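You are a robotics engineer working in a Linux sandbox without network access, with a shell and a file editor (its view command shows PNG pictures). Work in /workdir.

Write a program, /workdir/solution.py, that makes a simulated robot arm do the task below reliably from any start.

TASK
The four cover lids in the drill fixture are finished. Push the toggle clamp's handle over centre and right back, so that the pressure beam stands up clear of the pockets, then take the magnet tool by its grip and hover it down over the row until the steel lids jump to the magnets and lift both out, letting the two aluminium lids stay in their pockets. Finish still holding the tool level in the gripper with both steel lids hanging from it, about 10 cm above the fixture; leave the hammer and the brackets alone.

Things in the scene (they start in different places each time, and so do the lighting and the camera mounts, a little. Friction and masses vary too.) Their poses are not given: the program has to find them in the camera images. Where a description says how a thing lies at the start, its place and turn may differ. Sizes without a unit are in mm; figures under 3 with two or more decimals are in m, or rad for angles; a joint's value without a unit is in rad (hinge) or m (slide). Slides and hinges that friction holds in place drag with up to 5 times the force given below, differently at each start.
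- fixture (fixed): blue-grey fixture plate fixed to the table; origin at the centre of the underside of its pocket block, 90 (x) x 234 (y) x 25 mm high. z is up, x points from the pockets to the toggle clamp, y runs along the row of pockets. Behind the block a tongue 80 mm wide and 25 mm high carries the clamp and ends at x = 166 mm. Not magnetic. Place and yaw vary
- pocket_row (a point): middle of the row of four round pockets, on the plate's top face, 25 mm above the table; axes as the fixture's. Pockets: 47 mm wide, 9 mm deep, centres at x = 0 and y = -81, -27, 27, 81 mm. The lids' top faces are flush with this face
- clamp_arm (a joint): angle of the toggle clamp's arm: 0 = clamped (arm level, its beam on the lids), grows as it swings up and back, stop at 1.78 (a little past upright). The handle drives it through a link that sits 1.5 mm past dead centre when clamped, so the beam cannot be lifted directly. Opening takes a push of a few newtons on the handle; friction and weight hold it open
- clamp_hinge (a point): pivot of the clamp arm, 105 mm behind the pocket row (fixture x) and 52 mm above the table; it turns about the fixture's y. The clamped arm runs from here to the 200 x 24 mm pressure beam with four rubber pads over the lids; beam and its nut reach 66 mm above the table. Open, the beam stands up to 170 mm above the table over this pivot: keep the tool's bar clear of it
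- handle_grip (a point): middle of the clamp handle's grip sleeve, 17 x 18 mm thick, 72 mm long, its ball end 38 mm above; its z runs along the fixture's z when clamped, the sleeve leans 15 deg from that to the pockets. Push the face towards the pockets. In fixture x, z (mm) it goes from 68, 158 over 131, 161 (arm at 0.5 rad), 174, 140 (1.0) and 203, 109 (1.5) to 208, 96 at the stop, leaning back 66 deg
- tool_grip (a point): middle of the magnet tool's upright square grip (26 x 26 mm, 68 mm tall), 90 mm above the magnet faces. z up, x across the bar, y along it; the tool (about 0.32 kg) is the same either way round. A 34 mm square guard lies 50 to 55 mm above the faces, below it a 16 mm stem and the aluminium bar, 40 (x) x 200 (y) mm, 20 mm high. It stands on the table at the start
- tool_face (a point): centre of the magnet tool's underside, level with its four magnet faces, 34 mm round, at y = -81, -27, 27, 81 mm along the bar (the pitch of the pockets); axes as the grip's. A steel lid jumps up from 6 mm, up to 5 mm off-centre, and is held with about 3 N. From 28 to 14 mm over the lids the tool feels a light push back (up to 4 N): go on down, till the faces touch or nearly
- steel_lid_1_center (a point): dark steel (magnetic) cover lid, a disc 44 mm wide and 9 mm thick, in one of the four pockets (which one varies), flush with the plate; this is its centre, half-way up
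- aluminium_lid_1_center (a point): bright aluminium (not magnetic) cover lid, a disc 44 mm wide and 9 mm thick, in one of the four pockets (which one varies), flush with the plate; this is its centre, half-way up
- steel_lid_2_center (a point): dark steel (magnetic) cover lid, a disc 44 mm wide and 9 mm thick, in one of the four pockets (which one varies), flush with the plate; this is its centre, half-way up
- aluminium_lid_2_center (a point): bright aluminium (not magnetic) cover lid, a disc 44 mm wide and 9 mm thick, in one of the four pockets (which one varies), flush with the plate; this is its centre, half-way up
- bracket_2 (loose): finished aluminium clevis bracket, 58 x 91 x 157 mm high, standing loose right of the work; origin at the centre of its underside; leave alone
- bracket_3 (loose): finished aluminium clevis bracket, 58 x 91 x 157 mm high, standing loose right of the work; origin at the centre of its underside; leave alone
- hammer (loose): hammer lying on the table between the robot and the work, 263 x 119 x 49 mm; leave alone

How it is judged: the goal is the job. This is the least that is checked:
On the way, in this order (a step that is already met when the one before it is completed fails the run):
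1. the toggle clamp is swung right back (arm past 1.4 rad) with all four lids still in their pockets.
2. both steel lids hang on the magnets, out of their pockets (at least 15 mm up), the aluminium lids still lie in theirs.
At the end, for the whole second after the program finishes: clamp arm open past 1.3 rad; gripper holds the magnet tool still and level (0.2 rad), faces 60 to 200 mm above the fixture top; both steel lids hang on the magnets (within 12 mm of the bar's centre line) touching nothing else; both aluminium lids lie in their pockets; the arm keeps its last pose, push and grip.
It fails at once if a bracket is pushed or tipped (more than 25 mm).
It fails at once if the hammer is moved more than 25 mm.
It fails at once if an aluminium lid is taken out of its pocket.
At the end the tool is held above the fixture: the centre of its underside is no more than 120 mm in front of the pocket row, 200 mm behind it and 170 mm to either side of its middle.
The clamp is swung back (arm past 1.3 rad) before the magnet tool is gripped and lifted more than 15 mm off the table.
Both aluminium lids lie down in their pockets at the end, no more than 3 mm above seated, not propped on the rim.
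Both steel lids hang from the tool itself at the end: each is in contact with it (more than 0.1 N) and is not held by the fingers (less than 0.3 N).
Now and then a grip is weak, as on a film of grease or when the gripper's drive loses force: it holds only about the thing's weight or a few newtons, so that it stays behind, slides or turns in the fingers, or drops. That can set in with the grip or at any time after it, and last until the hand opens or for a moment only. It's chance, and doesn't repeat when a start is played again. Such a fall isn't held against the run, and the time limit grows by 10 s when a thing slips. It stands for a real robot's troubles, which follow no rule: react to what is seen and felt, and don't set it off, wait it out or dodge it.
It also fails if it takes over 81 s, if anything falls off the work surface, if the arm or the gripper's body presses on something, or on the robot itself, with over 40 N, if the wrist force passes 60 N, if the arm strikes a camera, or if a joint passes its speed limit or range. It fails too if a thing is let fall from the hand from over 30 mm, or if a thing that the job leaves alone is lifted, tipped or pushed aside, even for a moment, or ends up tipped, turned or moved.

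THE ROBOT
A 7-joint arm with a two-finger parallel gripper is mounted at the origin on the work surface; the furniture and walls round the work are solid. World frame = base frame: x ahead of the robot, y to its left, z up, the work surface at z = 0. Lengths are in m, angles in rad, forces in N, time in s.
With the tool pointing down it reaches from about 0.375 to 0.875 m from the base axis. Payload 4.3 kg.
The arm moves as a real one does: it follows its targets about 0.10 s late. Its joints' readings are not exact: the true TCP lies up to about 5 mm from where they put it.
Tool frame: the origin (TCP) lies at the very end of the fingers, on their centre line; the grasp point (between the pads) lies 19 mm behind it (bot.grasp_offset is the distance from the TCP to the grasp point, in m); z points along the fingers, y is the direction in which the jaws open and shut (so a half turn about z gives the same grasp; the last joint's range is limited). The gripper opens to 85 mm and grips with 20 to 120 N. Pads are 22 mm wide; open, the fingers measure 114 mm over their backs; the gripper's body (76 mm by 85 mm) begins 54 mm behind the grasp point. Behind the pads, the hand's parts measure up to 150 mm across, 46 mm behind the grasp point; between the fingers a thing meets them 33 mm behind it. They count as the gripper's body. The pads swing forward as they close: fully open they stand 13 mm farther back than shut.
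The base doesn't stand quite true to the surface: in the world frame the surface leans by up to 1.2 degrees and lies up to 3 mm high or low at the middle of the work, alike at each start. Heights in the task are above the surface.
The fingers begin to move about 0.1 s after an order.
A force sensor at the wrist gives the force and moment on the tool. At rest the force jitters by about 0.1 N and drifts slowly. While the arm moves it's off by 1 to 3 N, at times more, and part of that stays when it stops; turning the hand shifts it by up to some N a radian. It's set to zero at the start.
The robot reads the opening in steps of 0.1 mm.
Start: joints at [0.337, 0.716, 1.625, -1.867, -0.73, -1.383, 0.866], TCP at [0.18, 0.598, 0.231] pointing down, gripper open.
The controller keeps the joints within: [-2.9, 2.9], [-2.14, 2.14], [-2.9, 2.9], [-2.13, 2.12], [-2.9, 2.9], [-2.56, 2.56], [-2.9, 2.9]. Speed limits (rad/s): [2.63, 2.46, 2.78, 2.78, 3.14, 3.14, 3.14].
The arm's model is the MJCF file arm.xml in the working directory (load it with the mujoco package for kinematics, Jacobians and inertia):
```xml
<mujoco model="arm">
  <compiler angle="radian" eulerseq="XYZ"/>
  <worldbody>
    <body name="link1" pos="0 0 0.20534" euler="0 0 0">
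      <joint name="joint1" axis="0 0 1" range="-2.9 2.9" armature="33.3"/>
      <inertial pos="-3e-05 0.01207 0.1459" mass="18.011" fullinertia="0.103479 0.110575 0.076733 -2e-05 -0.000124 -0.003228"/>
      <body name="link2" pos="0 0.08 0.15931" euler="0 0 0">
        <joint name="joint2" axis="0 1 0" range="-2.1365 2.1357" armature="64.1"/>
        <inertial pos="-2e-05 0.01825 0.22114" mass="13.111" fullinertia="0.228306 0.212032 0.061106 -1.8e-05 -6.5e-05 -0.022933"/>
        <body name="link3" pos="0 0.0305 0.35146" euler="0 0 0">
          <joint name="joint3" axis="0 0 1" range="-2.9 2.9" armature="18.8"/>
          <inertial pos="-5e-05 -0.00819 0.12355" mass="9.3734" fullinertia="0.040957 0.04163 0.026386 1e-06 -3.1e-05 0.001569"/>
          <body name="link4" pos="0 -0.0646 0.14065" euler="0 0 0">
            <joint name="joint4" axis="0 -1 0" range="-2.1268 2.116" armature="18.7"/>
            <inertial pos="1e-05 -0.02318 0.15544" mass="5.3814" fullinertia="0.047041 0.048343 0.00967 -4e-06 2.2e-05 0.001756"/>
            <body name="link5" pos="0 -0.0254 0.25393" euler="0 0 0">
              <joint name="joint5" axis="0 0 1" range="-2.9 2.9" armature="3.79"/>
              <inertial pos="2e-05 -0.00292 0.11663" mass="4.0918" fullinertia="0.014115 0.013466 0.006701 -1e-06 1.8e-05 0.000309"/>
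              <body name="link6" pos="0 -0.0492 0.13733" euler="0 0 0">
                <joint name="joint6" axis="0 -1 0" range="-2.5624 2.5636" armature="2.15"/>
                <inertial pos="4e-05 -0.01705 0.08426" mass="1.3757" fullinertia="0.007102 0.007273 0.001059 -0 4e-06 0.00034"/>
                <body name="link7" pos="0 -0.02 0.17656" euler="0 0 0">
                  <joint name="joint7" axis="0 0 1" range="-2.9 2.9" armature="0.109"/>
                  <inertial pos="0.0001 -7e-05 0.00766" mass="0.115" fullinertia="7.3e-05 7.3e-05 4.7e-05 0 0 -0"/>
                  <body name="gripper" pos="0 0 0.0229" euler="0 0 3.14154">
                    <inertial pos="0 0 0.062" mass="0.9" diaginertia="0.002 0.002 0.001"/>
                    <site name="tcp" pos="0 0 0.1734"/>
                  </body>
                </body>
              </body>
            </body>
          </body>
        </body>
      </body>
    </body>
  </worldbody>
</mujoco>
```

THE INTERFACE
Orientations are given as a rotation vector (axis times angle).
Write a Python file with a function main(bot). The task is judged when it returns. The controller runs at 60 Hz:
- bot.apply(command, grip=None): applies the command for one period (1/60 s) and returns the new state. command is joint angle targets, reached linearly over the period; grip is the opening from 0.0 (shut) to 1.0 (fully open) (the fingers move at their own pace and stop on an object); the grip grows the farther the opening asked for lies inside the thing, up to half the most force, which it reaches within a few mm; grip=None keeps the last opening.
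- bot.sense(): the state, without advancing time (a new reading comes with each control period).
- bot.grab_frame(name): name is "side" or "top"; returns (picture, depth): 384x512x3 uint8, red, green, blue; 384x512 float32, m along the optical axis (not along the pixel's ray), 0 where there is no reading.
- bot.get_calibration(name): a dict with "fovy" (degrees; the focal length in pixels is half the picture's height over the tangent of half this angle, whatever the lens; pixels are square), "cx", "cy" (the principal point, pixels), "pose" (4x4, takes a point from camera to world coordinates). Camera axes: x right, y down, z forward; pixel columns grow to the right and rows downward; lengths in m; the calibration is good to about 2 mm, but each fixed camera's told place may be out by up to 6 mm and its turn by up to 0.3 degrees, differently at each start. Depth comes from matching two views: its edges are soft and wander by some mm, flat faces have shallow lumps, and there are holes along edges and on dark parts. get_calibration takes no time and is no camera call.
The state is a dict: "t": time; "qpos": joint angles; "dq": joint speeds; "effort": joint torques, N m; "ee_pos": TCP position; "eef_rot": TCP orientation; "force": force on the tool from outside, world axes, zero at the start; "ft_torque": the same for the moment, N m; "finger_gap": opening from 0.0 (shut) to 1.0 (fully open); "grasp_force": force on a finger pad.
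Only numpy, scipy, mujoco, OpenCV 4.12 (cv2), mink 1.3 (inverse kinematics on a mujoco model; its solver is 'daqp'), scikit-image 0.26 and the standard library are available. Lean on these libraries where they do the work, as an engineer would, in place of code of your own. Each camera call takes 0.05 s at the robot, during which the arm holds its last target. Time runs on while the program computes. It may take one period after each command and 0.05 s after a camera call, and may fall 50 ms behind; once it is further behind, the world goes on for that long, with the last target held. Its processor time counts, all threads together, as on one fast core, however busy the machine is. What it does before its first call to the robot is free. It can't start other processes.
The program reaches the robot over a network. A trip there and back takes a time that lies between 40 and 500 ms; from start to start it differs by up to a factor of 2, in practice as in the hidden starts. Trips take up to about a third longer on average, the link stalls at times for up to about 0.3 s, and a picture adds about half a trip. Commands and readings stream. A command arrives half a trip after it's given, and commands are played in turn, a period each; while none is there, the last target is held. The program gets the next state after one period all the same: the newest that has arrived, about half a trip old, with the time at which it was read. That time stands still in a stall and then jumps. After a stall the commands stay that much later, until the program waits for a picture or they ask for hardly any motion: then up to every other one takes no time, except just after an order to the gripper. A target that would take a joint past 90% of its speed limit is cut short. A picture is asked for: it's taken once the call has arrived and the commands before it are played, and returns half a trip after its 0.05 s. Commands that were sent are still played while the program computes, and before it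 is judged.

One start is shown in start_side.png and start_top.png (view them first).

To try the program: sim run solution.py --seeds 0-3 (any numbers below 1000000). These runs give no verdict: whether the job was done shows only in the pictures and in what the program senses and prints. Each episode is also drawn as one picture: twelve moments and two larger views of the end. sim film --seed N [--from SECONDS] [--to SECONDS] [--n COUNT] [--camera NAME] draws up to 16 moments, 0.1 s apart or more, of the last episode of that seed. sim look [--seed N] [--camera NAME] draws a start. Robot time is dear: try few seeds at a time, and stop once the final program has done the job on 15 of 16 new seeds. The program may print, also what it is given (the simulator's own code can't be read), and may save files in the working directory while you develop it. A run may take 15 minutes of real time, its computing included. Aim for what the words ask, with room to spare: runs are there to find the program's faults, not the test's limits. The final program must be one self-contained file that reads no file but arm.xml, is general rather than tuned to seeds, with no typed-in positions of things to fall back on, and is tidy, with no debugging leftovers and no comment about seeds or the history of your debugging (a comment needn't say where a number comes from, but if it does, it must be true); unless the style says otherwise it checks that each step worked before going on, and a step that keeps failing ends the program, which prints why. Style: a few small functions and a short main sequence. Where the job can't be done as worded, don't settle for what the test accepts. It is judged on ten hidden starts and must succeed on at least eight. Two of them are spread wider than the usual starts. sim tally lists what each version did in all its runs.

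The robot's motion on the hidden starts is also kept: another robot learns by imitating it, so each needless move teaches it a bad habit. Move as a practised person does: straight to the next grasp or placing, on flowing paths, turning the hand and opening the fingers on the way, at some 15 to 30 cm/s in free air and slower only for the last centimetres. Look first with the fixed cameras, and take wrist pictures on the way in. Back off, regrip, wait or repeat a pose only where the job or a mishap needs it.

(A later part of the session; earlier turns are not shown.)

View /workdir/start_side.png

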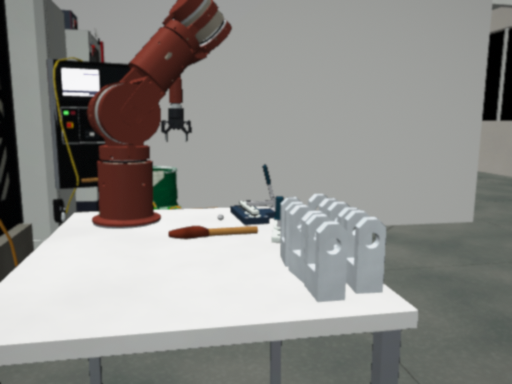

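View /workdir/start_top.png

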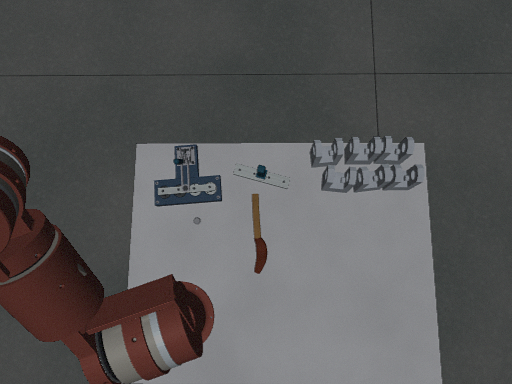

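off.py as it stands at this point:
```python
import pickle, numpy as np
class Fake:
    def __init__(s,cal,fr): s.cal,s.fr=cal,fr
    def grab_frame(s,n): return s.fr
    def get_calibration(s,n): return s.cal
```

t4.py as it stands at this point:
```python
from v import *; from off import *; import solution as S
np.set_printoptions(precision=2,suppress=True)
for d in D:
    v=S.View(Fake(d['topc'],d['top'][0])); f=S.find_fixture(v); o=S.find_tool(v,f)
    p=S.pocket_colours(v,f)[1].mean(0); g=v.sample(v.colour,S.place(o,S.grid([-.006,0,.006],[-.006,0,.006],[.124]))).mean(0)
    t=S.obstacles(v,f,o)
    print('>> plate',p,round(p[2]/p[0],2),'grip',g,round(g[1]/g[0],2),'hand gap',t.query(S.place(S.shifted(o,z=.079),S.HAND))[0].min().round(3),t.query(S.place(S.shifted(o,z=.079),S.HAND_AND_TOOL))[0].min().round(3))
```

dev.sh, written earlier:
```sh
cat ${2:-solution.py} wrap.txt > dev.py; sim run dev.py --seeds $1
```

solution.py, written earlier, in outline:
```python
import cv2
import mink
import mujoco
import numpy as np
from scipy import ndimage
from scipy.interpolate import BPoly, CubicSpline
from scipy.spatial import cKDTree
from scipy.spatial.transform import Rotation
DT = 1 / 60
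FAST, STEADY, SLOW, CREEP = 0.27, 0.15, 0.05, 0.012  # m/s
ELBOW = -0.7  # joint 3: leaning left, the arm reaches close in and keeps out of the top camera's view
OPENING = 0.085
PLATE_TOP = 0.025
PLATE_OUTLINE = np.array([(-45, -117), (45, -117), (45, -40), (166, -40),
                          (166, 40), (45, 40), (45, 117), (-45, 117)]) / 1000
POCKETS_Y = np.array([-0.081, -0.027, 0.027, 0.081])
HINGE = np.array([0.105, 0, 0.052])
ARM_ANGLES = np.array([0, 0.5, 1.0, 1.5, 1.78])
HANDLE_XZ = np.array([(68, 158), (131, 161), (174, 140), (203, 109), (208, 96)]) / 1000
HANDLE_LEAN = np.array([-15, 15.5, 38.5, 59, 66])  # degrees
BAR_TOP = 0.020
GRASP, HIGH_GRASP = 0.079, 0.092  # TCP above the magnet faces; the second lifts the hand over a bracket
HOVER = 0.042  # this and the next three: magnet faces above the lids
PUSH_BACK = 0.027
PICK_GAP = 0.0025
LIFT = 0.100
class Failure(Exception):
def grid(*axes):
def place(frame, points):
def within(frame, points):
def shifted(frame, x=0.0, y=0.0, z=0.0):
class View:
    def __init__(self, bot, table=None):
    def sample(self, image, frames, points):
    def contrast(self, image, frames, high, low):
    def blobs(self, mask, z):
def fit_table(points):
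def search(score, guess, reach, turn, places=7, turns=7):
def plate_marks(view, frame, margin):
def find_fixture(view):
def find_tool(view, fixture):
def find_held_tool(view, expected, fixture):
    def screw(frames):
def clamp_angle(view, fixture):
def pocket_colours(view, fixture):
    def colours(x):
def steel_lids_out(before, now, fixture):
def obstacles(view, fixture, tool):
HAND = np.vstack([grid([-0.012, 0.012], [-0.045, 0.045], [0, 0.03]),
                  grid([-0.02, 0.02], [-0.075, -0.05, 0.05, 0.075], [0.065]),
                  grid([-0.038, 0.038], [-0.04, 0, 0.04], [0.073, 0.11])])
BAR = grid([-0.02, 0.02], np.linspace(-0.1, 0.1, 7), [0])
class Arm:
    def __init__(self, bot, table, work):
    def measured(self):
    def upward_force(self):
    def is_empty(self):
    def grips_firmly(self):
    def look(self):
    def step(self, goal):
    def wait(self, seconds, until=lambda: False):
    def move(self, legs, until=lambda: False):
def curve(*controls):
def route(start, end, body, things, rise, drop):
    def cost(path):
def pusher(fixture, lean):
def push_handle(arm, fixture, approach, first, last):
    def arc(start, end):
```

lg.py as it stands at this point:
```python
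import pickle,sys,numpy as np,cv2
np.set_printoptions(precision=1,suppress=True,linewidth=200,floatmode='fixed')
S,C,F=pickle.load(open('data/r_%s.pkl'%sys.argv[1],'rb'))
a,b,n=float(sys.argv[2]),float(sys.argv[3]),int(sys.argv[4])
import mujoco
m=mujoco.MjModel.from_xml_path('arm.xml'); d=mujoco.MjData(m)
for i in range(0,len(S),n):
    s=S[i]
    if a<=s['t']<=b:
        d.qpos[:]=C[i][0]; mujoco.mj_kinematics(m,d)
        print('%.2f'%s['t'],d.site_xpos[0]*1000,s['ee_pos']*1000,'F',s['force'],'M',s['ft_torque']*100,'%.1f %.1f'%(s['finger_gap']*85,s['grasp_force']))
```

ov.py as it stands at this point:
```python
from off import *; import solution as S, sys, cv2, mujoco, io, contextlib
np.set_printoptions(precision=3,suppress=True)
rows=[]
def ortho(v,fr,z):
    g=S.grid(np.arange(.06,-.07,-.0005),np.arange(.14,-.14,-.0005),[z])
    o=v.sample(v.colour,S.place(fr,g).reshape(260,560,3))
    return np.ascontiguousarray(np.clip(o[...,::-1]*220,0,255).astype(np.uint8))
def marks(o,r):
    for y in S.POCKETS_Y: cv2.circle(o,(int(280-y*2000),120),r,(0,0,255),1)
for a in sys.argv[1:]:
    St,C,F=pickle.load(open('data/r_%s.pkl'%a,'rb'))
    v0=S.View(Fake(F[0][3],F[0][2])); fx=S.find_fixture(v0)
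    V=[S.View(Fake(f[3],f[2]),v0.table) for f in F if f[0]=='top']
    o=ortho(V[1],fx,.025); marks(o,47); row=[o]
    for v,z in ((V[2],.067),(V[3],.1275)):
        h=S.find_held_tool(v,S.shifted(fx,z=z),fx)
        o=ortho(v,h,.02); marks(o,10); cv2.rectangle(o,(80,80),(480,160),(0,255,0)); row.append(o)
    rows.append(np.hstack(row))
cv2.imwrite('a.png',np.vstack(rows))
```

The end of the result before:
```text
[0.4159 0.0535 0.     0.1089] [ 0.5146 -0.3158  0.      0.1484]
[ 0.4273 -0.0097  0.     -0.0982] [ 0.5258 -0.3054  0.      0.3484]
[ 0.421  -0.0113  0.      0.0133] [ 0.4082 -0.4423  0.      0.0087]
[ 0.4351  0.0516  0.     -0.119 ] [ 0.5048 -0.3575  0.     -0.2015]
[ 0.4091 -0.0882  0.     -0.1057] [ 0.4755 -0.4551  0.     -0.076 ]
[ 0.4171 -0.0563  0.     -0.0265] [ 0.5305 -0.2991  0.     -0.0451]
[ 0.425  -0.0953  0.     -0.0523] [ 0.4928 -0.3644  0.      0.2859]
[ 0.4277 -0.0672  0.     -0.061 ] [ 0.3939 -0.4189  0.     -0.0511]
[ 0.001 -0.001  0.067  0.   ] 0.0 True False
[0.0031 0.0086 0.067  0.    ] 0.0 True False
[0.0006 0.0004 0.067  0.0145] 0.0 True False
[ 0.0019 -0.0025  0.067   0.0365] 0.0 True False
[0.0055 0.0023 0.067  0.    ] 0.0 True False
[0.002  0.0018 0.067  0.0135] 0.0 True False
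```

```bash
cd /workdir; sh dev.sh 10-21 | grep -v 'drawn\|printed' | sed 's/(forces smoothed.*limit)//'
```

```text
seed 10: ran (16.37 s, 0.14 s of it while the program computed)
  peaks : {'wrist_N': 9.01, 'joint_speed': 0.43}
    log 39062
       find_fixture [ 0.4296 -0.0608  0.     -0.0862]
       find_tool [ 0.4403 -0.3447  0.     -0.2504]
       clamp_angle 1.64
       find_held_tool [2.6, 0.8, 67.6, 'dyaw', 0.01, 'yaw', 0.01, 'slid', 0.0]
       lower (0.078, 13.1083)
       find_held_tool [1.0, 1.5, 125.0, 'dyaw', 0.022, 'yaw', 0.011, 'slid', 0.0]
    done: the tool is held over the fixture and both steel lids are out of their pockets
seed 11: ran (16.91 s, 0.1 s of it while the program computed)
  peaks : {'wrist_N': 8.68, 'joint_speed': 0.41}
    log 83931
       find_fixture [ 0.4166 -0.0313  0.     -0.1108]
       find_tool [ 0.5701 -0.3363  0.      0.017 ]
       clamp_angle 1.62
       find_held_tool [-3.5, 0.8, 67.1, 'dyaw', 0.0, 'yaw', 0.001, 'slid', 0.0]
       lower (0.0774, 13.3083)
       find_held_tool [4.8, -1.5, 124.9, 'dyaw', 0.0, 'yaw', -0.001, 'slid', 0.0]
    done: the tool is held over the fixture and both steel lids are out of their pockets
seed 12: ran (16.6 s, 0.14 s of it while the program computed)
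  peaks : {'wrist_N': 11.54, 'joint_speed': 0.5}
    log 48522
       find_fixture [ 0.4267 -0.0892  0.     -0.0793]
       find_tool [ 0.4055 -0.4067  0.      0.3705]
       clamp_angle 1.62
       find_held_tool [1.0, 7.1, 69.2, 'dyaw', 0.015, 'yaw', 0.019, 'slid', 0.0]
       lower (0.0795, 13.3167)
       find_held_tool [0.4, -1.1, 125.0, 'dyaw', -0.006, 'yaw', -0.021, 'slid', 0.0]
    done: the tool is held over the fixture and both steel lids are out of their pockets
seed 13: ran (16.83 s, 0.14 s of it while the program computed)
  peaks : {'wrist_N': 7.47, 'joint_speed': 0.41}
    log 45729
       find_fixture [ 0.4322 -0.0077  0.     -0.0573]
       find_tool [ 0.5024 -0.3819  0.      0.4191]
       clamp_angle 1.62
       find_held_tool [-0.4, 3.9, 68.9, 'dyaw', 0.012, 'yaw', 0.015, 'slid', 0.0]
       lower (0.0785, 13.4333)
       find_held_tool [0.3, 1.6, 125.4, 'dyaw', 0.009, 'yaw', -0.004, 'slid', 0.0]
    done: the tool is held over the fixture and both steel lids are out of their pockets
seed 14: ran (16.87 s, 0.12 s of it while the program computed)
  peaks : {'wrist_N': 9.91, 'joint_speed': 0.41}
    log 78195
       find_fixture [0.4216 0.0381 0.     0.0912]
       find_tool [ 0.4376 -0.3622  0.     -0.5368]
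       clamp_angle 1.59
       find_held_tool [3.4, 5.1, 67.6, 'dyaw', 0.024, 'yaw', 0.024, 'slid', 0.0]
       lower (0.0801, 13.5083)
       find_held_tool [-1.0, 1.9, 124.8, 'dyaw', 0.02, 'yaw', -0.005, 'slid', 0.0]
    done: the tool is held over the fixture and both steel lids are out of their pockets
seed 15: ran (17.39 s, 0.08 s of it while the program computed)
  peaks : {'wrist_N': 10.71, 'joint_speed': 0.41}
    log 06908
       find_fixture [ 0.4231 -0.0383  0.     -0.1076]
       find_tool [ 0.5492 -0.4035  0.      0.1971]
       clamp_angle 1.6
       find_held_tool [-0.9, 2.4, 67.8, 'dyaw', 0.021, 'yaw', 0.022, 'slid', 0.0]
       lower (0.0773, 13.8167)
       find_held_tool [1.6, -0.9, 124.7, 'dyaw', 0.023, 'yaw', 0.001, 'slid', 0.0]
    done: the tool is held over the fixture and both steel lids are out of their pockets
seed 16: ran (17.74 s, 0.08 s of it while the program computed)
  peaks : {'wrist_N': 7.95, 'joint_speed': 0.39}
    log 70725
       find_fixture [ 0.4276  0.0332  0.     -0.0372]
       find_tool [ 0.3548 -0.4461  0.      0.1962]
       clamp_angle 1.6
       find_held_tool [3.4, -6.7, 67.5, 'dyaw', 0.0, 'yaw', 0.002, 'slid', 0.0]
       lower (0.081, 14.3167)
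       find_held_tool [1.1, 0.2, 124.9, 'dyaw', 0.0, 'yaw', -0.001, 'slid', 0.0]
    done: the tool is held over the fixture and both steel lids are out of their pockets
seed 17: ran (16.72 s, 0.14 s of it while the program computed)
  peaks : {'wrist_N': 27.13, 'joint_speed': 0.48}
    log 00762
       find_fixture [ 0.4164 -0.0486  0.     -0.0302]
       find_tool [ 0.478 -0.319  0.     0.251]
       clamp_angle 1.56
       find_held_tool [-2.5, 1.9, 67.1, 'dyaw', 0.0, 'yaw', 0.0, 'slid', 0.0]
       lower (0.0795, 13.1417)
       find_held_tool [2.7, -0.8, 124.7, 'dyaw', 0.0, 'yaw', -0.0, 'slid', 0.0]
    done: the tool is held over the fixture and both steel lids are out of their pockets
seed 18: ran (17.62 s, 0.14 s of it while the program computed)
  peaks : {'wrist_N': 16.82, 'joint_speed': 0.45}
    log 66023
       find_fixture [ 0.4318 -0.0332  0.     -0.0994]
       find_tool [ 0.4292 -0.4634  0.     -0.4558]
       clamp_angle 1.61
       find_held_tool [3.2, 6.1, 68.3, 'dyaw', 0.021, 'yaw', 0.023, 'slid', 0.0]
       lower (0.0782, 14.1667)
       find_held_tool [0.4, -1.2, 124.7, 'dyaw', 0.015, 'yaw', -0.007, 'slid', 0.0]
    done: the tool is held over the fixture and both steel lids are out of their pockets
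seed 19: ran (17.53 s, 0.12 s of it while the program computed)
  peaks : {'wrist_N': 11.4, 'joint_speed': 0.44}
    log 77813
       find_fixture [ 0.4347 -0.0798  0.     -0.1026]
       find_tool [ 0.3916 -0.4328  0.     -0.0288]
       clamp_angle 1.68
       find_held_tool [-0.7, 7.7, 67.7, 'dyaw', 0.013, 'yaw', 0.013, 'slid', 0.0]
       lower (0.0793, 13.8583)
       find_held_tool [1.4, -0.7, 125.2, 'dyaw', 0.029, 'yaw', 0.017, 'slid', 0.0]
    done: the tool is held over the fixture and both steel lids are out of their pockets
seed 20: ran (16.21 s, 0.1 s of it while the program computed)
  peaks : {'wrist_N': 8.24, 'joint_speed': 0.44}
    log 52913
       find_fixture [ 0.4309 -0.0641  0.      0.0044]
       find_tool [ 0.4719 -0.3224  0.      0.0465]
       clamp_angle 1.56
       find_held_tool [3.6, -2.9, 68.8, 'dyaw', 0.023, 'yaw', 0.025, 'slid', 0.0]
       lower (0.081, 12.875)
       find_held_tool [1.0, -1.6, 125.3, 'dyaw', 0.024, 'yaw', 0.001, 'slid', 0.0]
    done: the tool is held over the fixture and both steel lids are out of their pockets
seed 21: ran (17.3 s, 0.13 s of it while the program computed)
  peaks : {'wrist_N': 10.15, 'joint_speed': 0.42}
    log 44885
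       find_fixture [ 0.4376  0.0024  0.     -0.0994]
       find_tool [ 0.5333 -0.4021  0.     -0.1129]
       clamp_angle 1.57
       find_held_tool [1.6, 6.6, 67.8, 'dyaw', 0.025, 'yaw', 0.028, 'slid', 0.0]
       lower (0.078, 13.8667)
       find_held_tool [2.1, -2.5, 125.2, 'dyaw', 0.0, 'yaw', -0.025, 'slid', 0.0]
    done: the tool is held over the fixture and both steel lids are out of their pockets
12 run
```

```bash
cd /workdir; sed -i 's/h=S.find_held_tool(v,S.shifted(fx,z=z),fx)/h=S.find_held_tool(v,S.shifted(fx,z=z),fx)[0]/; s/v.sample(v.colour,S.place(fr,g).reshape(260,560,3))/np.array([v.sample(v.colour,fr,r) for r in g.reshape(260,560,3)])/' ov.py; python ov.py 83931 00762 70725 44885 48522 77813
cat > pk.py <<'E'
import pickle,sys,numpy as np
np.set_printoptions(precision=1,suppress=True)
for a in sys.argv[1:]:
    S,C,F=pickle.load(open('data/r_%s.pkl'%a,'rb'))
    f=np.array([s['force'] for s in S]); i=np.argmax(np.linalg.norm(f,axis=1)); g=np.array([s['grasp_force'] for s in S]); j=np.argmax(g>50)
    print(a,S[i]['t'],f[i],S[i]['ee_pos']*1000,'min grip',g[j:].min().round(1),'gap',min(s['finger_gap'] for s in S[j:])*85)
E
python pk.py 39062 83931 48522 45729 78195 06908 70725 00762 66023 77813 52913 44885; python lg.py 00762 4.2 6.2 4
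```

View /workdir/a.png

```text
39062 9.15 [-0.6 -9.   4.2] [ 440.9 -346.3   73.6] min grip 58.9 gap 25.225292740046836
83931 9.1417 [-1.6 -1.8 14.3] [ 571.6 -336.9   68.9] min grip 58.8 gap 25.225292740046836
48522 9.4417 [-1.4  3.5 11.7] [ 406.2 -408.6   74. ] min grip 58.7 gap 25.225292740046836
45729 9.2 [ 5.  -8.1  5.7] [ 503.2 -383.    75.2] min grip 59.0 gap 25.225292740046836
78195 9.2833 [ 2.7  2.4 10. ] [ 439.4 -362.6   75.2] min grip 58.9 gap 25.09789227166276
06908 9.5083 [-3.   6.  31.5] [ 550.9 -404.    72.8] min grip 57.0 gap 25.225292740046836
70725 9.6833 [-3.5  0.5 12. ] [ 355.8 -446.7   76.1] min grip 58.5 gap 25.09789227166276
00762 9.2917 [-4.3  9.1 39.5] [ 479.7 -320.2   75.9] min grip 57.5 gap 25.09789227166276
66023 9.725 [ 2.9  8.  34.8] [ 430.5 -464.6   73. ] min grip 57.1 gap 25.225292740046836
77813 9.7583 [-0.1  7.9 30. ] [ 392.9 -434.2   72.7] min grip 57.2 gap 25.225292740046836
52913 9.5667 [ 3.3  1.9 10.6] [ 473.3 -322.8   77. ] min grip 58.5 gap 25.225292740046836
44885 9.4 [ 2.8  3.4 19.3] [ 534.6 -403.    75.4] min grip 59.0 gap 25.225292740046836
4.20 [560.3 -54.7 165.5] [509.3 -56.0 176.7] F [-3.5  0.0  4.7] M [-3.1 74.9 -0.3] 11.1 2.1
4.27 [569.2 -55.0 161.1] [519.5 -56.3 176.9] F [-3.3 -0.1  5.7] M [ 1.1 69.9  2.7] 11.1 2.2
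4.33 [577.8 -55.2 156.1] [528.4 -56.6 176.3] F [-2.7  0.7  5.4] M [ 4.3 66.0  3.6] 11.1 2.3
4.39 [586.2 -55.4 150.6] [538.4 -56.9 174.6] F [-2.2  0.6  6.0] M [ 6.6 58.5  2.4] 11.1 2.3
4.45 [594.1 -55.5 144.6] [546.9 -57.2 172.4] F [-2.0  0.3  5.8] M [ 7.7 48.7  3.0] 11.1 2.3
4.53 [601.3 -55.7 138.3] [558.7 -57.6 168.0] F [-1.6  0.0  6.3] M [ 9.5 39.1  2.6] 11.1 2.3
4.60 [607.5 -55.8 132.2] [567.7 -57.9 163.6] F [-1.6  0.3  6.4] M [ 8.1 29.2  2.6] 11.1 2.3
4.68 [612.1 -55.9 126.9] [578.6 -58.3 157.3] F [-0.1  0.1  5.7] M [10.0 15.2  2.3] 11.1 2.2
4.75 [615.2 -55.9 122.8] [586.9 -58.5 151.7] F [-0.1  0.7  5.6] M [8.0 8.6 1.7] 11.1 2.1
4.81 [617.2 -56.0 119.8] [593.9 -58.7 146.4] F [0.2 0.4 5.9] M [ 8.8 -0.2  2.3] 11.1 2.1
4.88 [618.4 -56.0 117.7] [602.2 -58.9 139.2] F [2.4 1.2 6.3] M [13.2 -7.4  2.5] 11.1 1.9
4.95 [619.2 -56.0 116.1] [608.2 -59.1 132.9] F [1.7 1.7 4.9] M [ 20.9 -12.8  -0.4] 11.1 1.7
5.02 [619.7 -56.0 115.1] [612.6 -59.2 127.4] F [ 2.1 -0.2  4.0] M [ -7.3 -19.7   2.9] 11.1 1.6
5.06 [620.1 -56.0 114.3] [614.4 -59.0 124.4] F [ 1.8 -1.3  3.9] M [-23.3 -16.1  -0.3] 11.1 1.5
5.15 [620.4 -56.0 113.6] [616.7 -58.2 119.5] F [ 0.4 -2.1  3.0] M [-36.1  -5.3   0.9] 11.1 1.3
5.21 [620.7 -56.0 112.8] [617.6 -57.4 117.6] F [ 0.1 -2.5  2.8] M [-40.1   5.2   2.5] 11.1 1.2
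5.28 [621.0 -56.0 112.1] [618.4 -56.7 116.3] F [-1.1 -2.2  1.9] M [-40.5  21.7   2.3] 11.1 1.1
5.33 [621.4 -56.0 111.4] [618.8 -56.3 115.9] F [-1.5 -1.9  1.5] M [-34.0  36.3   0.4] 11.1 1.1
5.41 [621.7 -56.0 110.7] [619.5 -56.0 115.4] F [-1.7 -1.5  1.7] M [-29.1  43.7   1.6] 11.1 1.1
5.47 [621.9 -56.0 110.1] [620.0 -55.9 114.8] F [-1.5 -1.9  2.0] M [-36.5  37.5   0.4] 11.1 1.1
5.54 [622.1 -56.0 109.7] [620.4 -55.8 113.9] F [ 0.2 -2.3  2.7] M [-38.8   1.6  -1.4] 11.1 1.2
5.61 [622.2 -56.0 109.5] [620.8 -55.7 112.9] F [ 1.1 -1.6  3.4] M [-24.6 -13.9   1.6] 11.1 1.2
5.67 [622.2 -56.0 109.4] [621.0 -55.6 112.0] F [ 1.1 -1.1  3.3] M [-18.3 -16.4   2.4] 11.1 1.2
5.74 [622.2 -56.0 109.4] [621.2 -55.4 110.9] F [ 1.5 -0.5  3.5] M [-14.1 -17.4   2.6] 11.1 1.2
```

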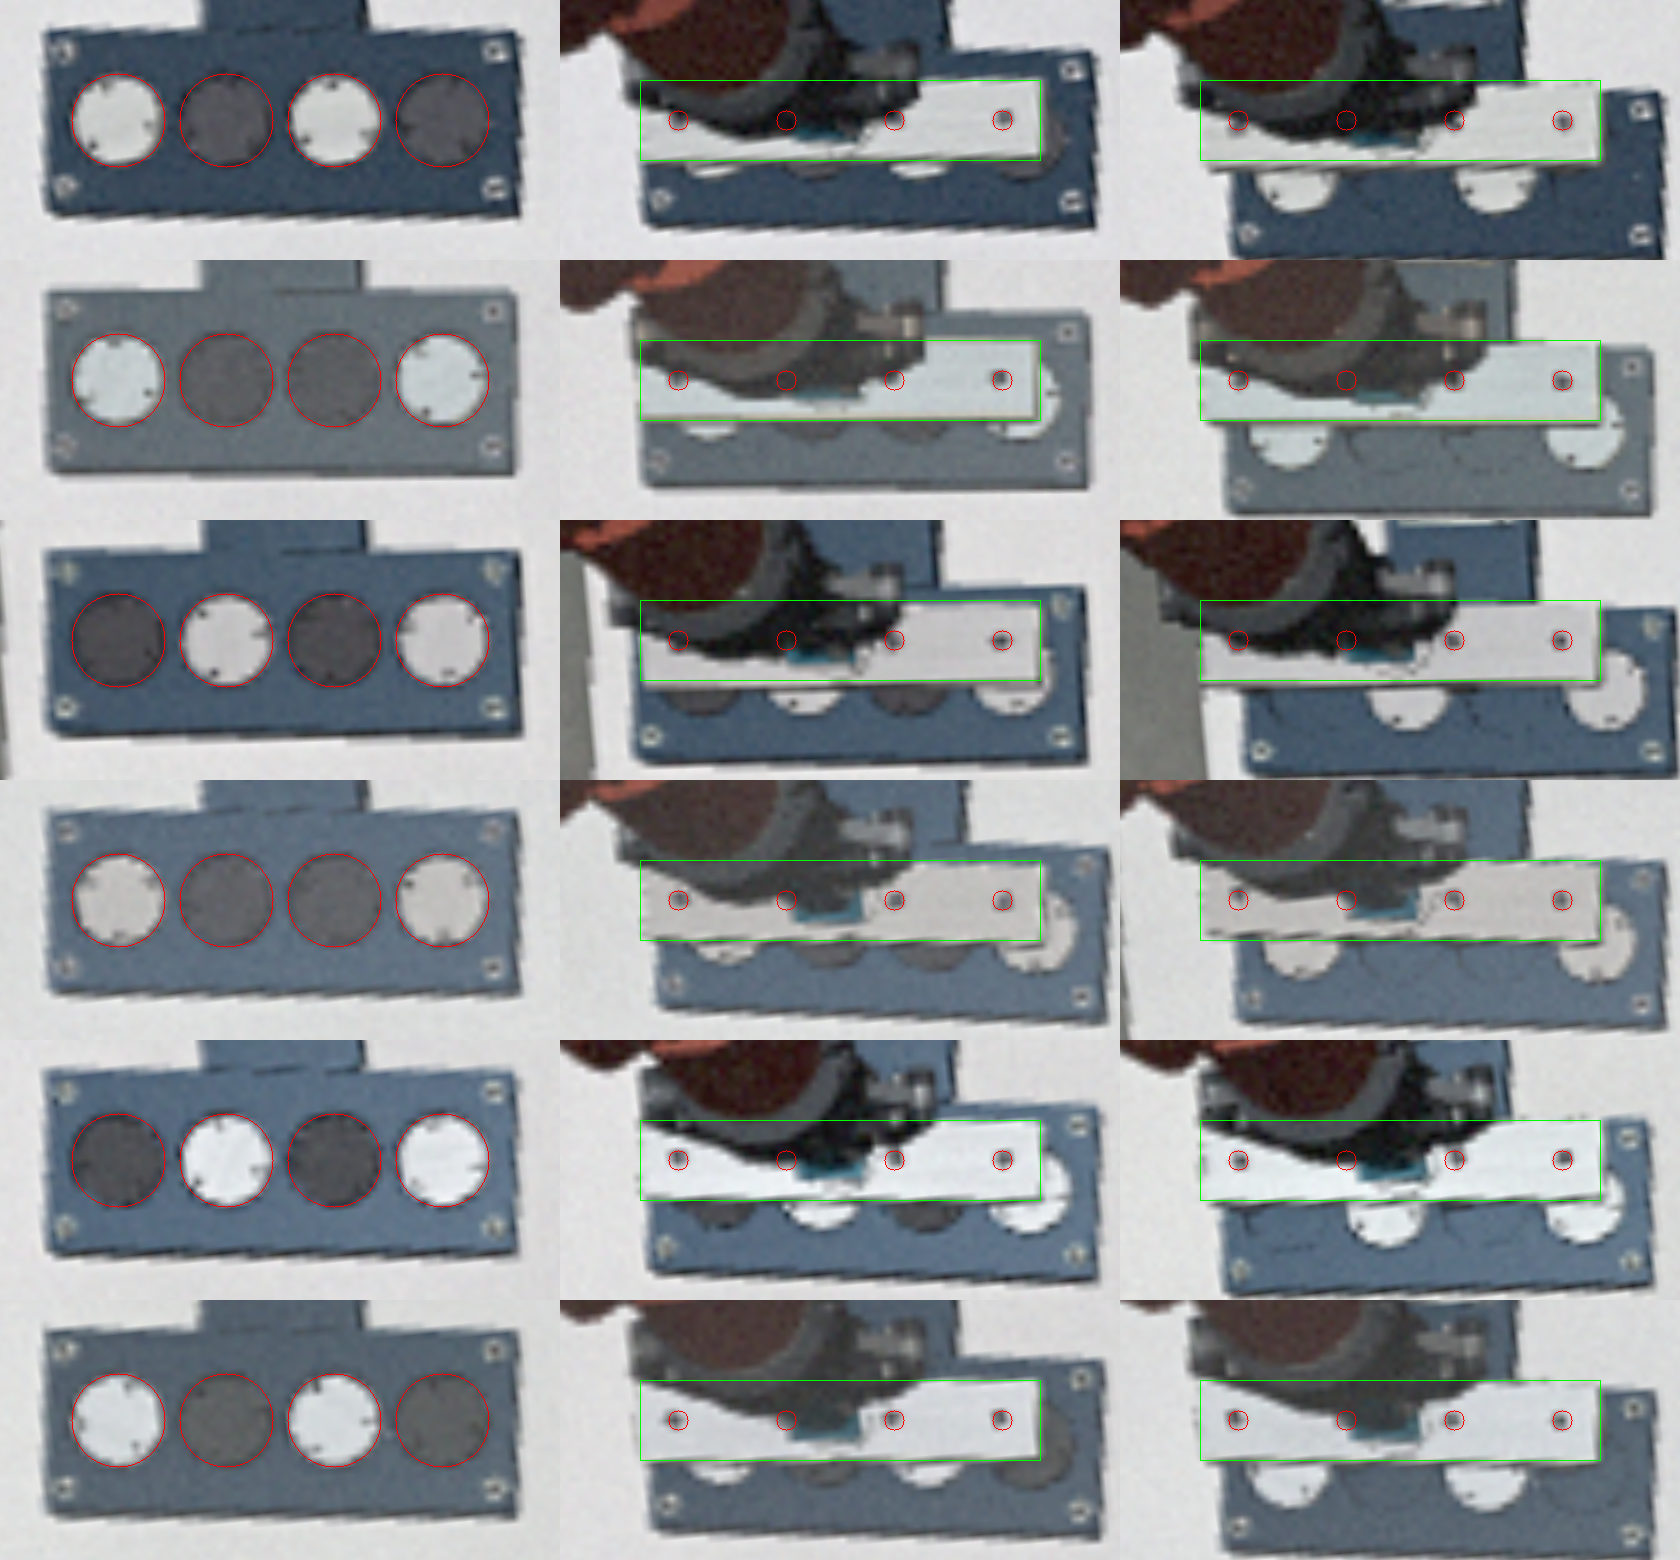

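```bash
cd /workdir; python lg.py 00762 9.1 9.6 1; python lg.py 66023 9.55 9.9 1
cat > t4.py <<'E'
from off import *; import solution as S, glob
np.set_printoptions(precision=2,suppress=True,linewidth=200)
for a in sorted(glob.glob('data/r_*')):
    St,C,F=pickle.load(open(a,'rb')); F=[f for f in F if f[0]=='top']
    v=S.View(Fake(F[0][3],F[0][2])); f=S.find_fixture(v); o=S.find_tool(v,f)
    V=[S.View(Fake(x[3],x[2]),v.table) for x in F]
    p=S.pocket_colours(v,f)[1].mean(0); g=v.sample(v.colour,o,S.grid([-.006,0,.006],[-.006,0,.006],[.124])).mean(0)
    l,_=S.pocket_colours(V[1],f); k,pl=S.pocket_colours(V[-1],f); st=np.argsort(l.sum(1))[:2]
    print(a[7:12],'plate',p,'grip',g,'steel',l[st[0]],'d_plate',np.linalg.norm(k-pl,axis=1)[st]*100,'d_lid',np.linalg.norm(k-l,axis=1)[st]*100,'spots',v.sample(v.spots,o,S.grid([0],S.POCKETS_Y,[.02])), np.round(f-0,4)[[0,1]]*1000, o[:2]*1000)
E
python t4.py
```

```text
9.11 [ 479.4 -319.9   75.5] [ 479.6 -320.0   75.8] F [ 0.6 -0.2  0.1] M [-0.5  0.5  0.9] 51.9 0.0
9.12 [ 479.4 -319.9   75.5] [ 479.6 -320.0   75.8] F [ 0.6 -0.2  0.1] M [ 0.7 -0.5  2.0] 49.4 0.0
9.14 [ 479.4 -319.9   75.5] [ 479.6 -320.0   75.8] F [ 0.5 -0.2  0.1] M [0.0 0.1 1.9] 47.0 0.0
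9.16 [ 479.4 -319.9   75.5] [ 479.6 -320.0   75.8] F [ 0.6 -0.1 -0.0] M [-3.0  0.2  1.3] 44.5 0.0
9.17 [ 479.4 -319.9   75.5] [ 479.6 -320.0   75.8] F [ 0.5 -0.2  0.1] M [ 1.2 -1.5  1.8] 43.2 0.0
9.18 [ 479.4 -319.9   75.5] [ 479.6 -320.0   75.8] F [ 0.6 -0.2  0.0] M [-0.9  0.3  1.0] 40.6 0.0
9.20 [ 479.4 -319.9   75.5] [ 479.6 -320.1   75.8] F [ 3.2 -9.2  3.6] M [-122.1  -32.7    0.6] 38.2 2.0
9.22 [ 479.4 -319.9   75.5] [ 479.6 -320.1   75.8] F [-0.6  0.9 -0.1] M [3.3 7.8 1.9] 35.7 0.0
9.23 [ 479.4 -319.9   75.5] [ 479.7 -320.1   75.8] F [ 1.0 -0.7  1.4] M [-37.4 -12.2  -0.0] 33.3 1.1
9.24 [ 479.4 -319.9   75.5] [ 479.7 -320.1   75.8] F [ 1.2 -1.9  1.5] M [-35.8 -10.2   2.8] 32.0 0.7
9.26 [ 479.4 -319.9   75.5] [ 479.7 -320.2   75.8] F [ 0.4 -0.7  1.0] M [-20.5  -3.2   3.4] 29.4 0.5
9.28 [ 479.4 -319.9   75.5] [ 479.7 -320.2   75.8] F [ 0.8 -0.9  0.9] M [-22.2  -7.5   1.3] 26.9 0.5
9.29 [ 479.4 -319.9   75.5] [ 479.7 -320.2   75.9] F [-4.3  9.1 39.5] M [106.9  51.9 -16.0] 25.2 57.5
9.31 [ 479.4 -319.9   75.5] [ 479.7 -320.3   75.9] F [ 0.9 -1.9 21.4] M [-81.4 -14.3  -0.4] 25.2 59.5
9.32 [ 479.4 -319.9   75.5] [ 479.7 -320.3   75.9] F [ 1.1 -0.1 31.6] M [-40.5 -27.8  -0.7] 25.2 61.3
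9.34 [ 479.4 -319.9   75.5] [ 479.8 -320.3   75.9] F [ 0.9 -2.3 24.5] M [-82.6 -17.5  -1.0] 25.2 60.1
9.38 [ 479.4 -319.9   75.5] [ 479.7 -320.3   75.9] F [ 0.9 -1.1 26.4] M [-59.6 -24.7   1.4] 25.2 60.5
9.39 [ 479.4 -319.9   75.5] [ 479.7 -320.3   75.9] F [ 0.8 -1.7 27.8] M [-69.9 -17.9  -1.3] 25.2 60.5
9.41 [ 479.4 -319.9   75.6] [ 479.7 -320.3   75.9] F [ 0.9 -1.2 27.0] M [-63.7 -22.8  -2.1] 25.2 60.5
9.43 [ 479.4 -319.9   75.7] [ 479.7 -320.3   75.9] F [ 0.8 -1.3 27.6] M [-64.6 -22.1  -0.5] 25.2 60.5
9.44 [ 479.4 -319.9   75.9] [ 479.7 -320.3   75.9] F [ 0.8 -1.4 27.1] M [-68.0 -21.1  -0.1] 25.2 60.5
9.46 [ 479.4 -319.9   76.2] [ 479.7 -320.3   75.9] F [ 0.9 -1.2 27.4] M [-64.2 -21.1  -1.3] 25.2 60.5
9.47 [ 479.4 -319.9   76.5] [ 479.7 -320.3   75.9] F [ 0.8 -1.3 27.3] M [-65.7 -19.3   0.3] 25.2 60.5
9.49 [ 479.4 -319.9   77.1] [ 479.7 -320.3   75.9] F [ 0.9 -1.4 27.3] M [-63.8 -21.1   0.6] 25.2 60.5
9.51 [ 479.4 -319.9   77.7] [ 479.7 -320.3   75.9] F [ 0.8 -1.3 27.3] M [-64.3 -22.2  -0.5] 25.2 60.5
9.53 [ 479.4 -319.9   78.5] [ 479.7 -320.3   75.9] F [ 0.9 -1.3 27.3] M [-66.1 -22.8  -1.6] 25.2 60.5
9.54 [ 479.4 -319.9   79.5] [ 479.7 -320.3   75.9] F [ 0.8 -1.3 27.3] M [-65.4 -22.7  -2.2] 25.2 60.5
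9.56 [ 479.5 -319.9   80.7] [ 479.7 -320.3   75.9] F [ 0.8 -1.3 27.3] M [-64.3 -21.0   0.4] 25.2 60.5
9.57 [ 479.5 -320.0   82.0] [ 479.7 -320.3   75.9] F [ 0.8 -1.2 27.3] M [-65.3 -21.9   0.3] 25.2 60.5
9.59 [ 479.5 -320.0   83.5] [ 479.7 -320.3   75.9] F [ 0.8 -1.3 27.3] M [-63.5 -21.5  -0.0] 25.2 60.5
9.56 [ 430.6 -464.3   73.0] [ 430.6 -464.4   73.0] F [ 0.7 -0.2  0.1] M [-0.0 -1.1 -4.2] 49.4 0.0
9.57 [ 430.6 -464.3   73.0] [ 430.6 -464.4   73.0] F [ 0.8 -0.2  0.1] M [-0.8 -2.7 -2.0] 47.0 0.0
9.59 [ 430.6 -464.3   73.0] [ 430.6 -464.4   73.0] F [ 0.7 -0.2  0.1] M [-1.2 -0.4 -3.7] 44.5 0.0
9.61 [ 430.6 -464.3   73.0] [ 430.6 -464.4   73.0] F [ 0.8 -0.2  0.1] M [-0.4 -2.0 -1.0] 41.9 0.0
9.62 [ 430.6 -464.3   73.0] [ 430.6 -464.4   73.0] F [ 0.7 -0.1  0.2] M [-1.3 -3.5 -4.1] 39.5 0.0
9.64 [ 430.6 -464.3   73.0] [ 430.5 -464.5   73.0] F [-0.6 -7.4  3.1] M [-65.8  21.9  -0.5] 36.9 0.7
9.66 [ 430.6 -464.3   73.0] [ 430.6 -464.5   73.0] F [-0.3 -1.8  2.1] M [-32.4  18.0   0.6] 34.4 0.8
9.68 [ 430.6 -464.3   73.0] [ 430.6 -464.5   73.0] F [ 0.7 -1.0  1.0] M [-18.1   3.9  -3.0] 32.0 0.5
9.69 [ 430.6 -464.3   73.0] [ 430.6 -464.6   73.0] F [ 0.1 -2.2  1.6] M [-32.2  10.5  -4.0] 29.4 0.7
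9.71 [ 430.6 -464.3   73.0] [ 430.5 -464.6   72.9] F [-0.0 -2.0  1.6] M [-29.9  10.5  -2.9] 26.9 0.7
9.72 [ 430.6 -464.3   73.0] [ 430.5 -464.6   73.0] F [ 2.9  8.0 34.8] M [148.4 -42.3  -8.8] 25.2 57.1
9.73 [ 430.6 -464.3   73.0] [ 430.6 -464.6   73.1] F [ 0.3 -1.6  6.3] M [-21.2  23.0  -2.2] 25.2 58.6
9.75 [ 430.6 -464.3   73.0] [ 430.5 -464.6   73.0] F [ 3.3  3.7 32.9] M [ 67.7 -40.4  -3.4] 25.2 61.8
9.77 [ 430.6 -464.3   73.0] [ 430.5 -464.6   73.0] F [ 1.5  0.9 13.0] M [11.8 -8.4 -3.8] 25.2 59.6
9.78 [ 430.6 -464.3   73.0] [ 430.5 -464.6   73.0] F [ 1.1  0.1 17.1] M [ 0.6  2.3 -1.4] 25.2 59.7
9.78 [ 430.6 -464.3   73.0] [ 430.5 -464.6   73.0] F [ 1.1  0.1 17.1] M [ 0.6  2.3 -1.4] 25.2 59.7
9.78 [ 430.6 -464.3   73.1] [ 430.5 -464.6   73.0] F [ 1.1  0.7 18.2] M [ 6.2 -0.7 -5.4] 25.2 59.9
9.80 [ 430.6 -464.3   73.2] [ 430.5 -464.6   73.1] F [ 1.4  0.9 11.7] M [10.0 -6.7 -1.6] 25.2 59.5
9.82 [ 430.6 -464.3   73.4] [ 430.5 -464.6   73.0] F [ 1.1  0.4 13.3] M [ 2.6  0.5 -3.9] 25.2 59.5
9.87 [ 430.6 -464.3   73.7] [ 430.5 -464.6   73.1] F [ 0.9  0.3 12.7] M [ 0.3 -0.6 -3.1] 25.2 59.4
9.88 [ 430.6 -464.3   74.1] [ 430.5 -464.6   73.0] F [ 1.2  0.5 12.8] M [ 4.7 -1.2 -3.9] 25.2 59.4
9.90 [ 430.6 -464.3   74.6] [ 430.5 -464.6   73.1] F [ 1.2  0.4 12.8] M [ 4.9 -1.9 -2.6] 25.2 59.4
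00762 plate [0.46 0.51 0.54] grip [0.36 0.49 0.51] steel [0.41 0.42 0.43] d_plate [0.49 0.64] d_lid [12.91 14.1 ] spots [0.27 0.3  0.32 0.27] [416.4 -48.6] [ 477.98 -319.04]
06908 plate [0.49 0.57 0.64] grip [0.35 0.53 0.59] steel [0.43 0.44 0.45] d_plate [0.49 0.79] d_lid [20.8 25. ] spots [0.32 0.25 0.29 0.26] [423.1 -38.3] [ 549.19 -403.51]
34116 plate [0.36 0.44 0.5 ] grip [0.16 0.34 0.4 ] steel [0.34 0.35 0.37] d_plate [1.09 3.53] d_lid [13.03 16.38] spots [0.26 0.25 0.31 0.28] [427.3  -9.7] [ 525.83 -305.41]
39062 plate [0.38 0.43 0.49] grip [0.31 0.43 0.49] steel [0.45 0.46 0.47] d_plate [1.09 1.15] d_lid [10.8  10.81] spots [0.26 0.29 0.27 0.26] [429.6 -60.8] [ 440.28 -344.69]
44585 plate [0.34 0.42 0.49] grip [0.17 0.35 0.41] steel [0.39 0.4  0.42] d_plate [1.26 0.48] d_lid [8.66 8.39] spots [0.36 0.37 0.33 0.3 ] [435.1  51.6] [ 504.75 -357.55]
44885 plate [0.44 0.52 0.59] grip [0.3  0.48 0.54] steel [0.44 0.44 0.46] d_plate [1.31 0.81] d_lid [13.34  9.93] spots [0.23 0.26 0.26 0.25] [437.6   2.4] [ 533.3  -402.11]
45729 plate [0.42 0.49 0.56] grip [0.34 0.48 0.54] steel [0.42 0.42 0.44] d_plate [1.23 1.12] d_lid [13.08  9.68] spots [0.28 0.2  0.29 0.32] [432.2  -7.7] [ 502.38 -381.91]
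48522 plate [0.42 0.52 0.6 ] grip [0.3  0.51 0.58] steel [0.36 0.36 0.39] d_plate [0.26 0.29] d_lid [27.65 22.77] spots [0.37 0.32 0.4  0.32] [426.7 -89.2] [ 405.49 -406.72]
52913 plate [0.25 0.33 0.4 ] grip [0.16 0.33 0.4 ] steel [0.37 0.38 0.38] d_plate [1.58 0.92] d_lid [13.14 17.97] spots [0.29 0.25 0.25 0.25] [430.9 -64.1] [ 471.86 -322.37]
55348 plate [0.44 0.52 0.59] grip [0.27 0.49 0.54] steel [0.34 0.35 0.36] d_plate [1.49 0.38] d_lid [31.44 26.36] spots [0.27 0.28 0.31 0.29] [425.  -95.3] [ 492.82 -364.42]
66023 plate [0.3  0.37 0.45] grip [0.17 0.35 0.41] steel [0.36 0.37 0.39] d_plate [0.61 1.1 ] d_lid [7.83 8.34] spots [0.27 0.26 0.28 0.3 ] [431.8 -33.2] [ 429.24 -463.35]
66879 plate [0.27 0.33 0.41] grip [0.17 0.35 0.41] steel [0.39 0.42 0.44] d_plate [1.17 1.27] d_lid [15.41 15.87] spots [0.25 0.26 0.26 0.26] [415.9  53.5] [ 514.6  -315.75]
70725 plate [0.33 0.41 0.5 ] grip [0.24 0.45 0.51] steel [0.33 0.33 0.35] d_plate [0.52 0.69] d_lid [17.42 13.13] spots [0.26 0.24 0.32 0.3 ] [427.6  33.2] [ 354.8  -446.12]
71590 plate [0.4  0.48 0.57] grip [0.23 0.44 0.51] steel [0.35 0.37 0.37] d_plate [0.7 0.8] d_lid [22.85 23.38] spots [0.33 0.36 0.31 0.33] [409.1 -88.2] [ 475.47 -455.12]
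77813 plate [0.41 0.47 0.52] grip [0.25 0.43 0.48] steel [0.42 0.44 0.44] d_plate [1.01 0.48] d_lid [7.28 8.97] spots [0.35 0.28 0.31 0.28] [434.7 -79.8] [ 391.59 -432.84]
78195 plate [0.25 0.33 0.4 ] grip [0.17 0.34 0.4 ] steel [0.33 0.34 0.35] d_plate [1.24 0.67] d_lid [10.07 10.96] spots [0.3  0.28 0.29 0.28] [421.6  38.1] [ 437.56 -362.18]
83931 plate [0.26 0.33 0.41] grip [0.14 0.31 0.38] steel [0.38 0.39 0.42] d_plate [1.43 0.47] d_lid [14.63 13.81] spots [0.31 0.3  0.32 0.23] [416.6 -31.3] [ 570.08 -336.29]
93636 plate [0.37 0.44 0.51] grip [0.23 0.4  0.47] steel [0.36 0.38 0.39] d_plate [0.31 0.8 ] d_lid [10.83  9.74] spots [0.34 0.26 0.26 0.29] [421.  -11.3] [ 408.2  -442.28]
```

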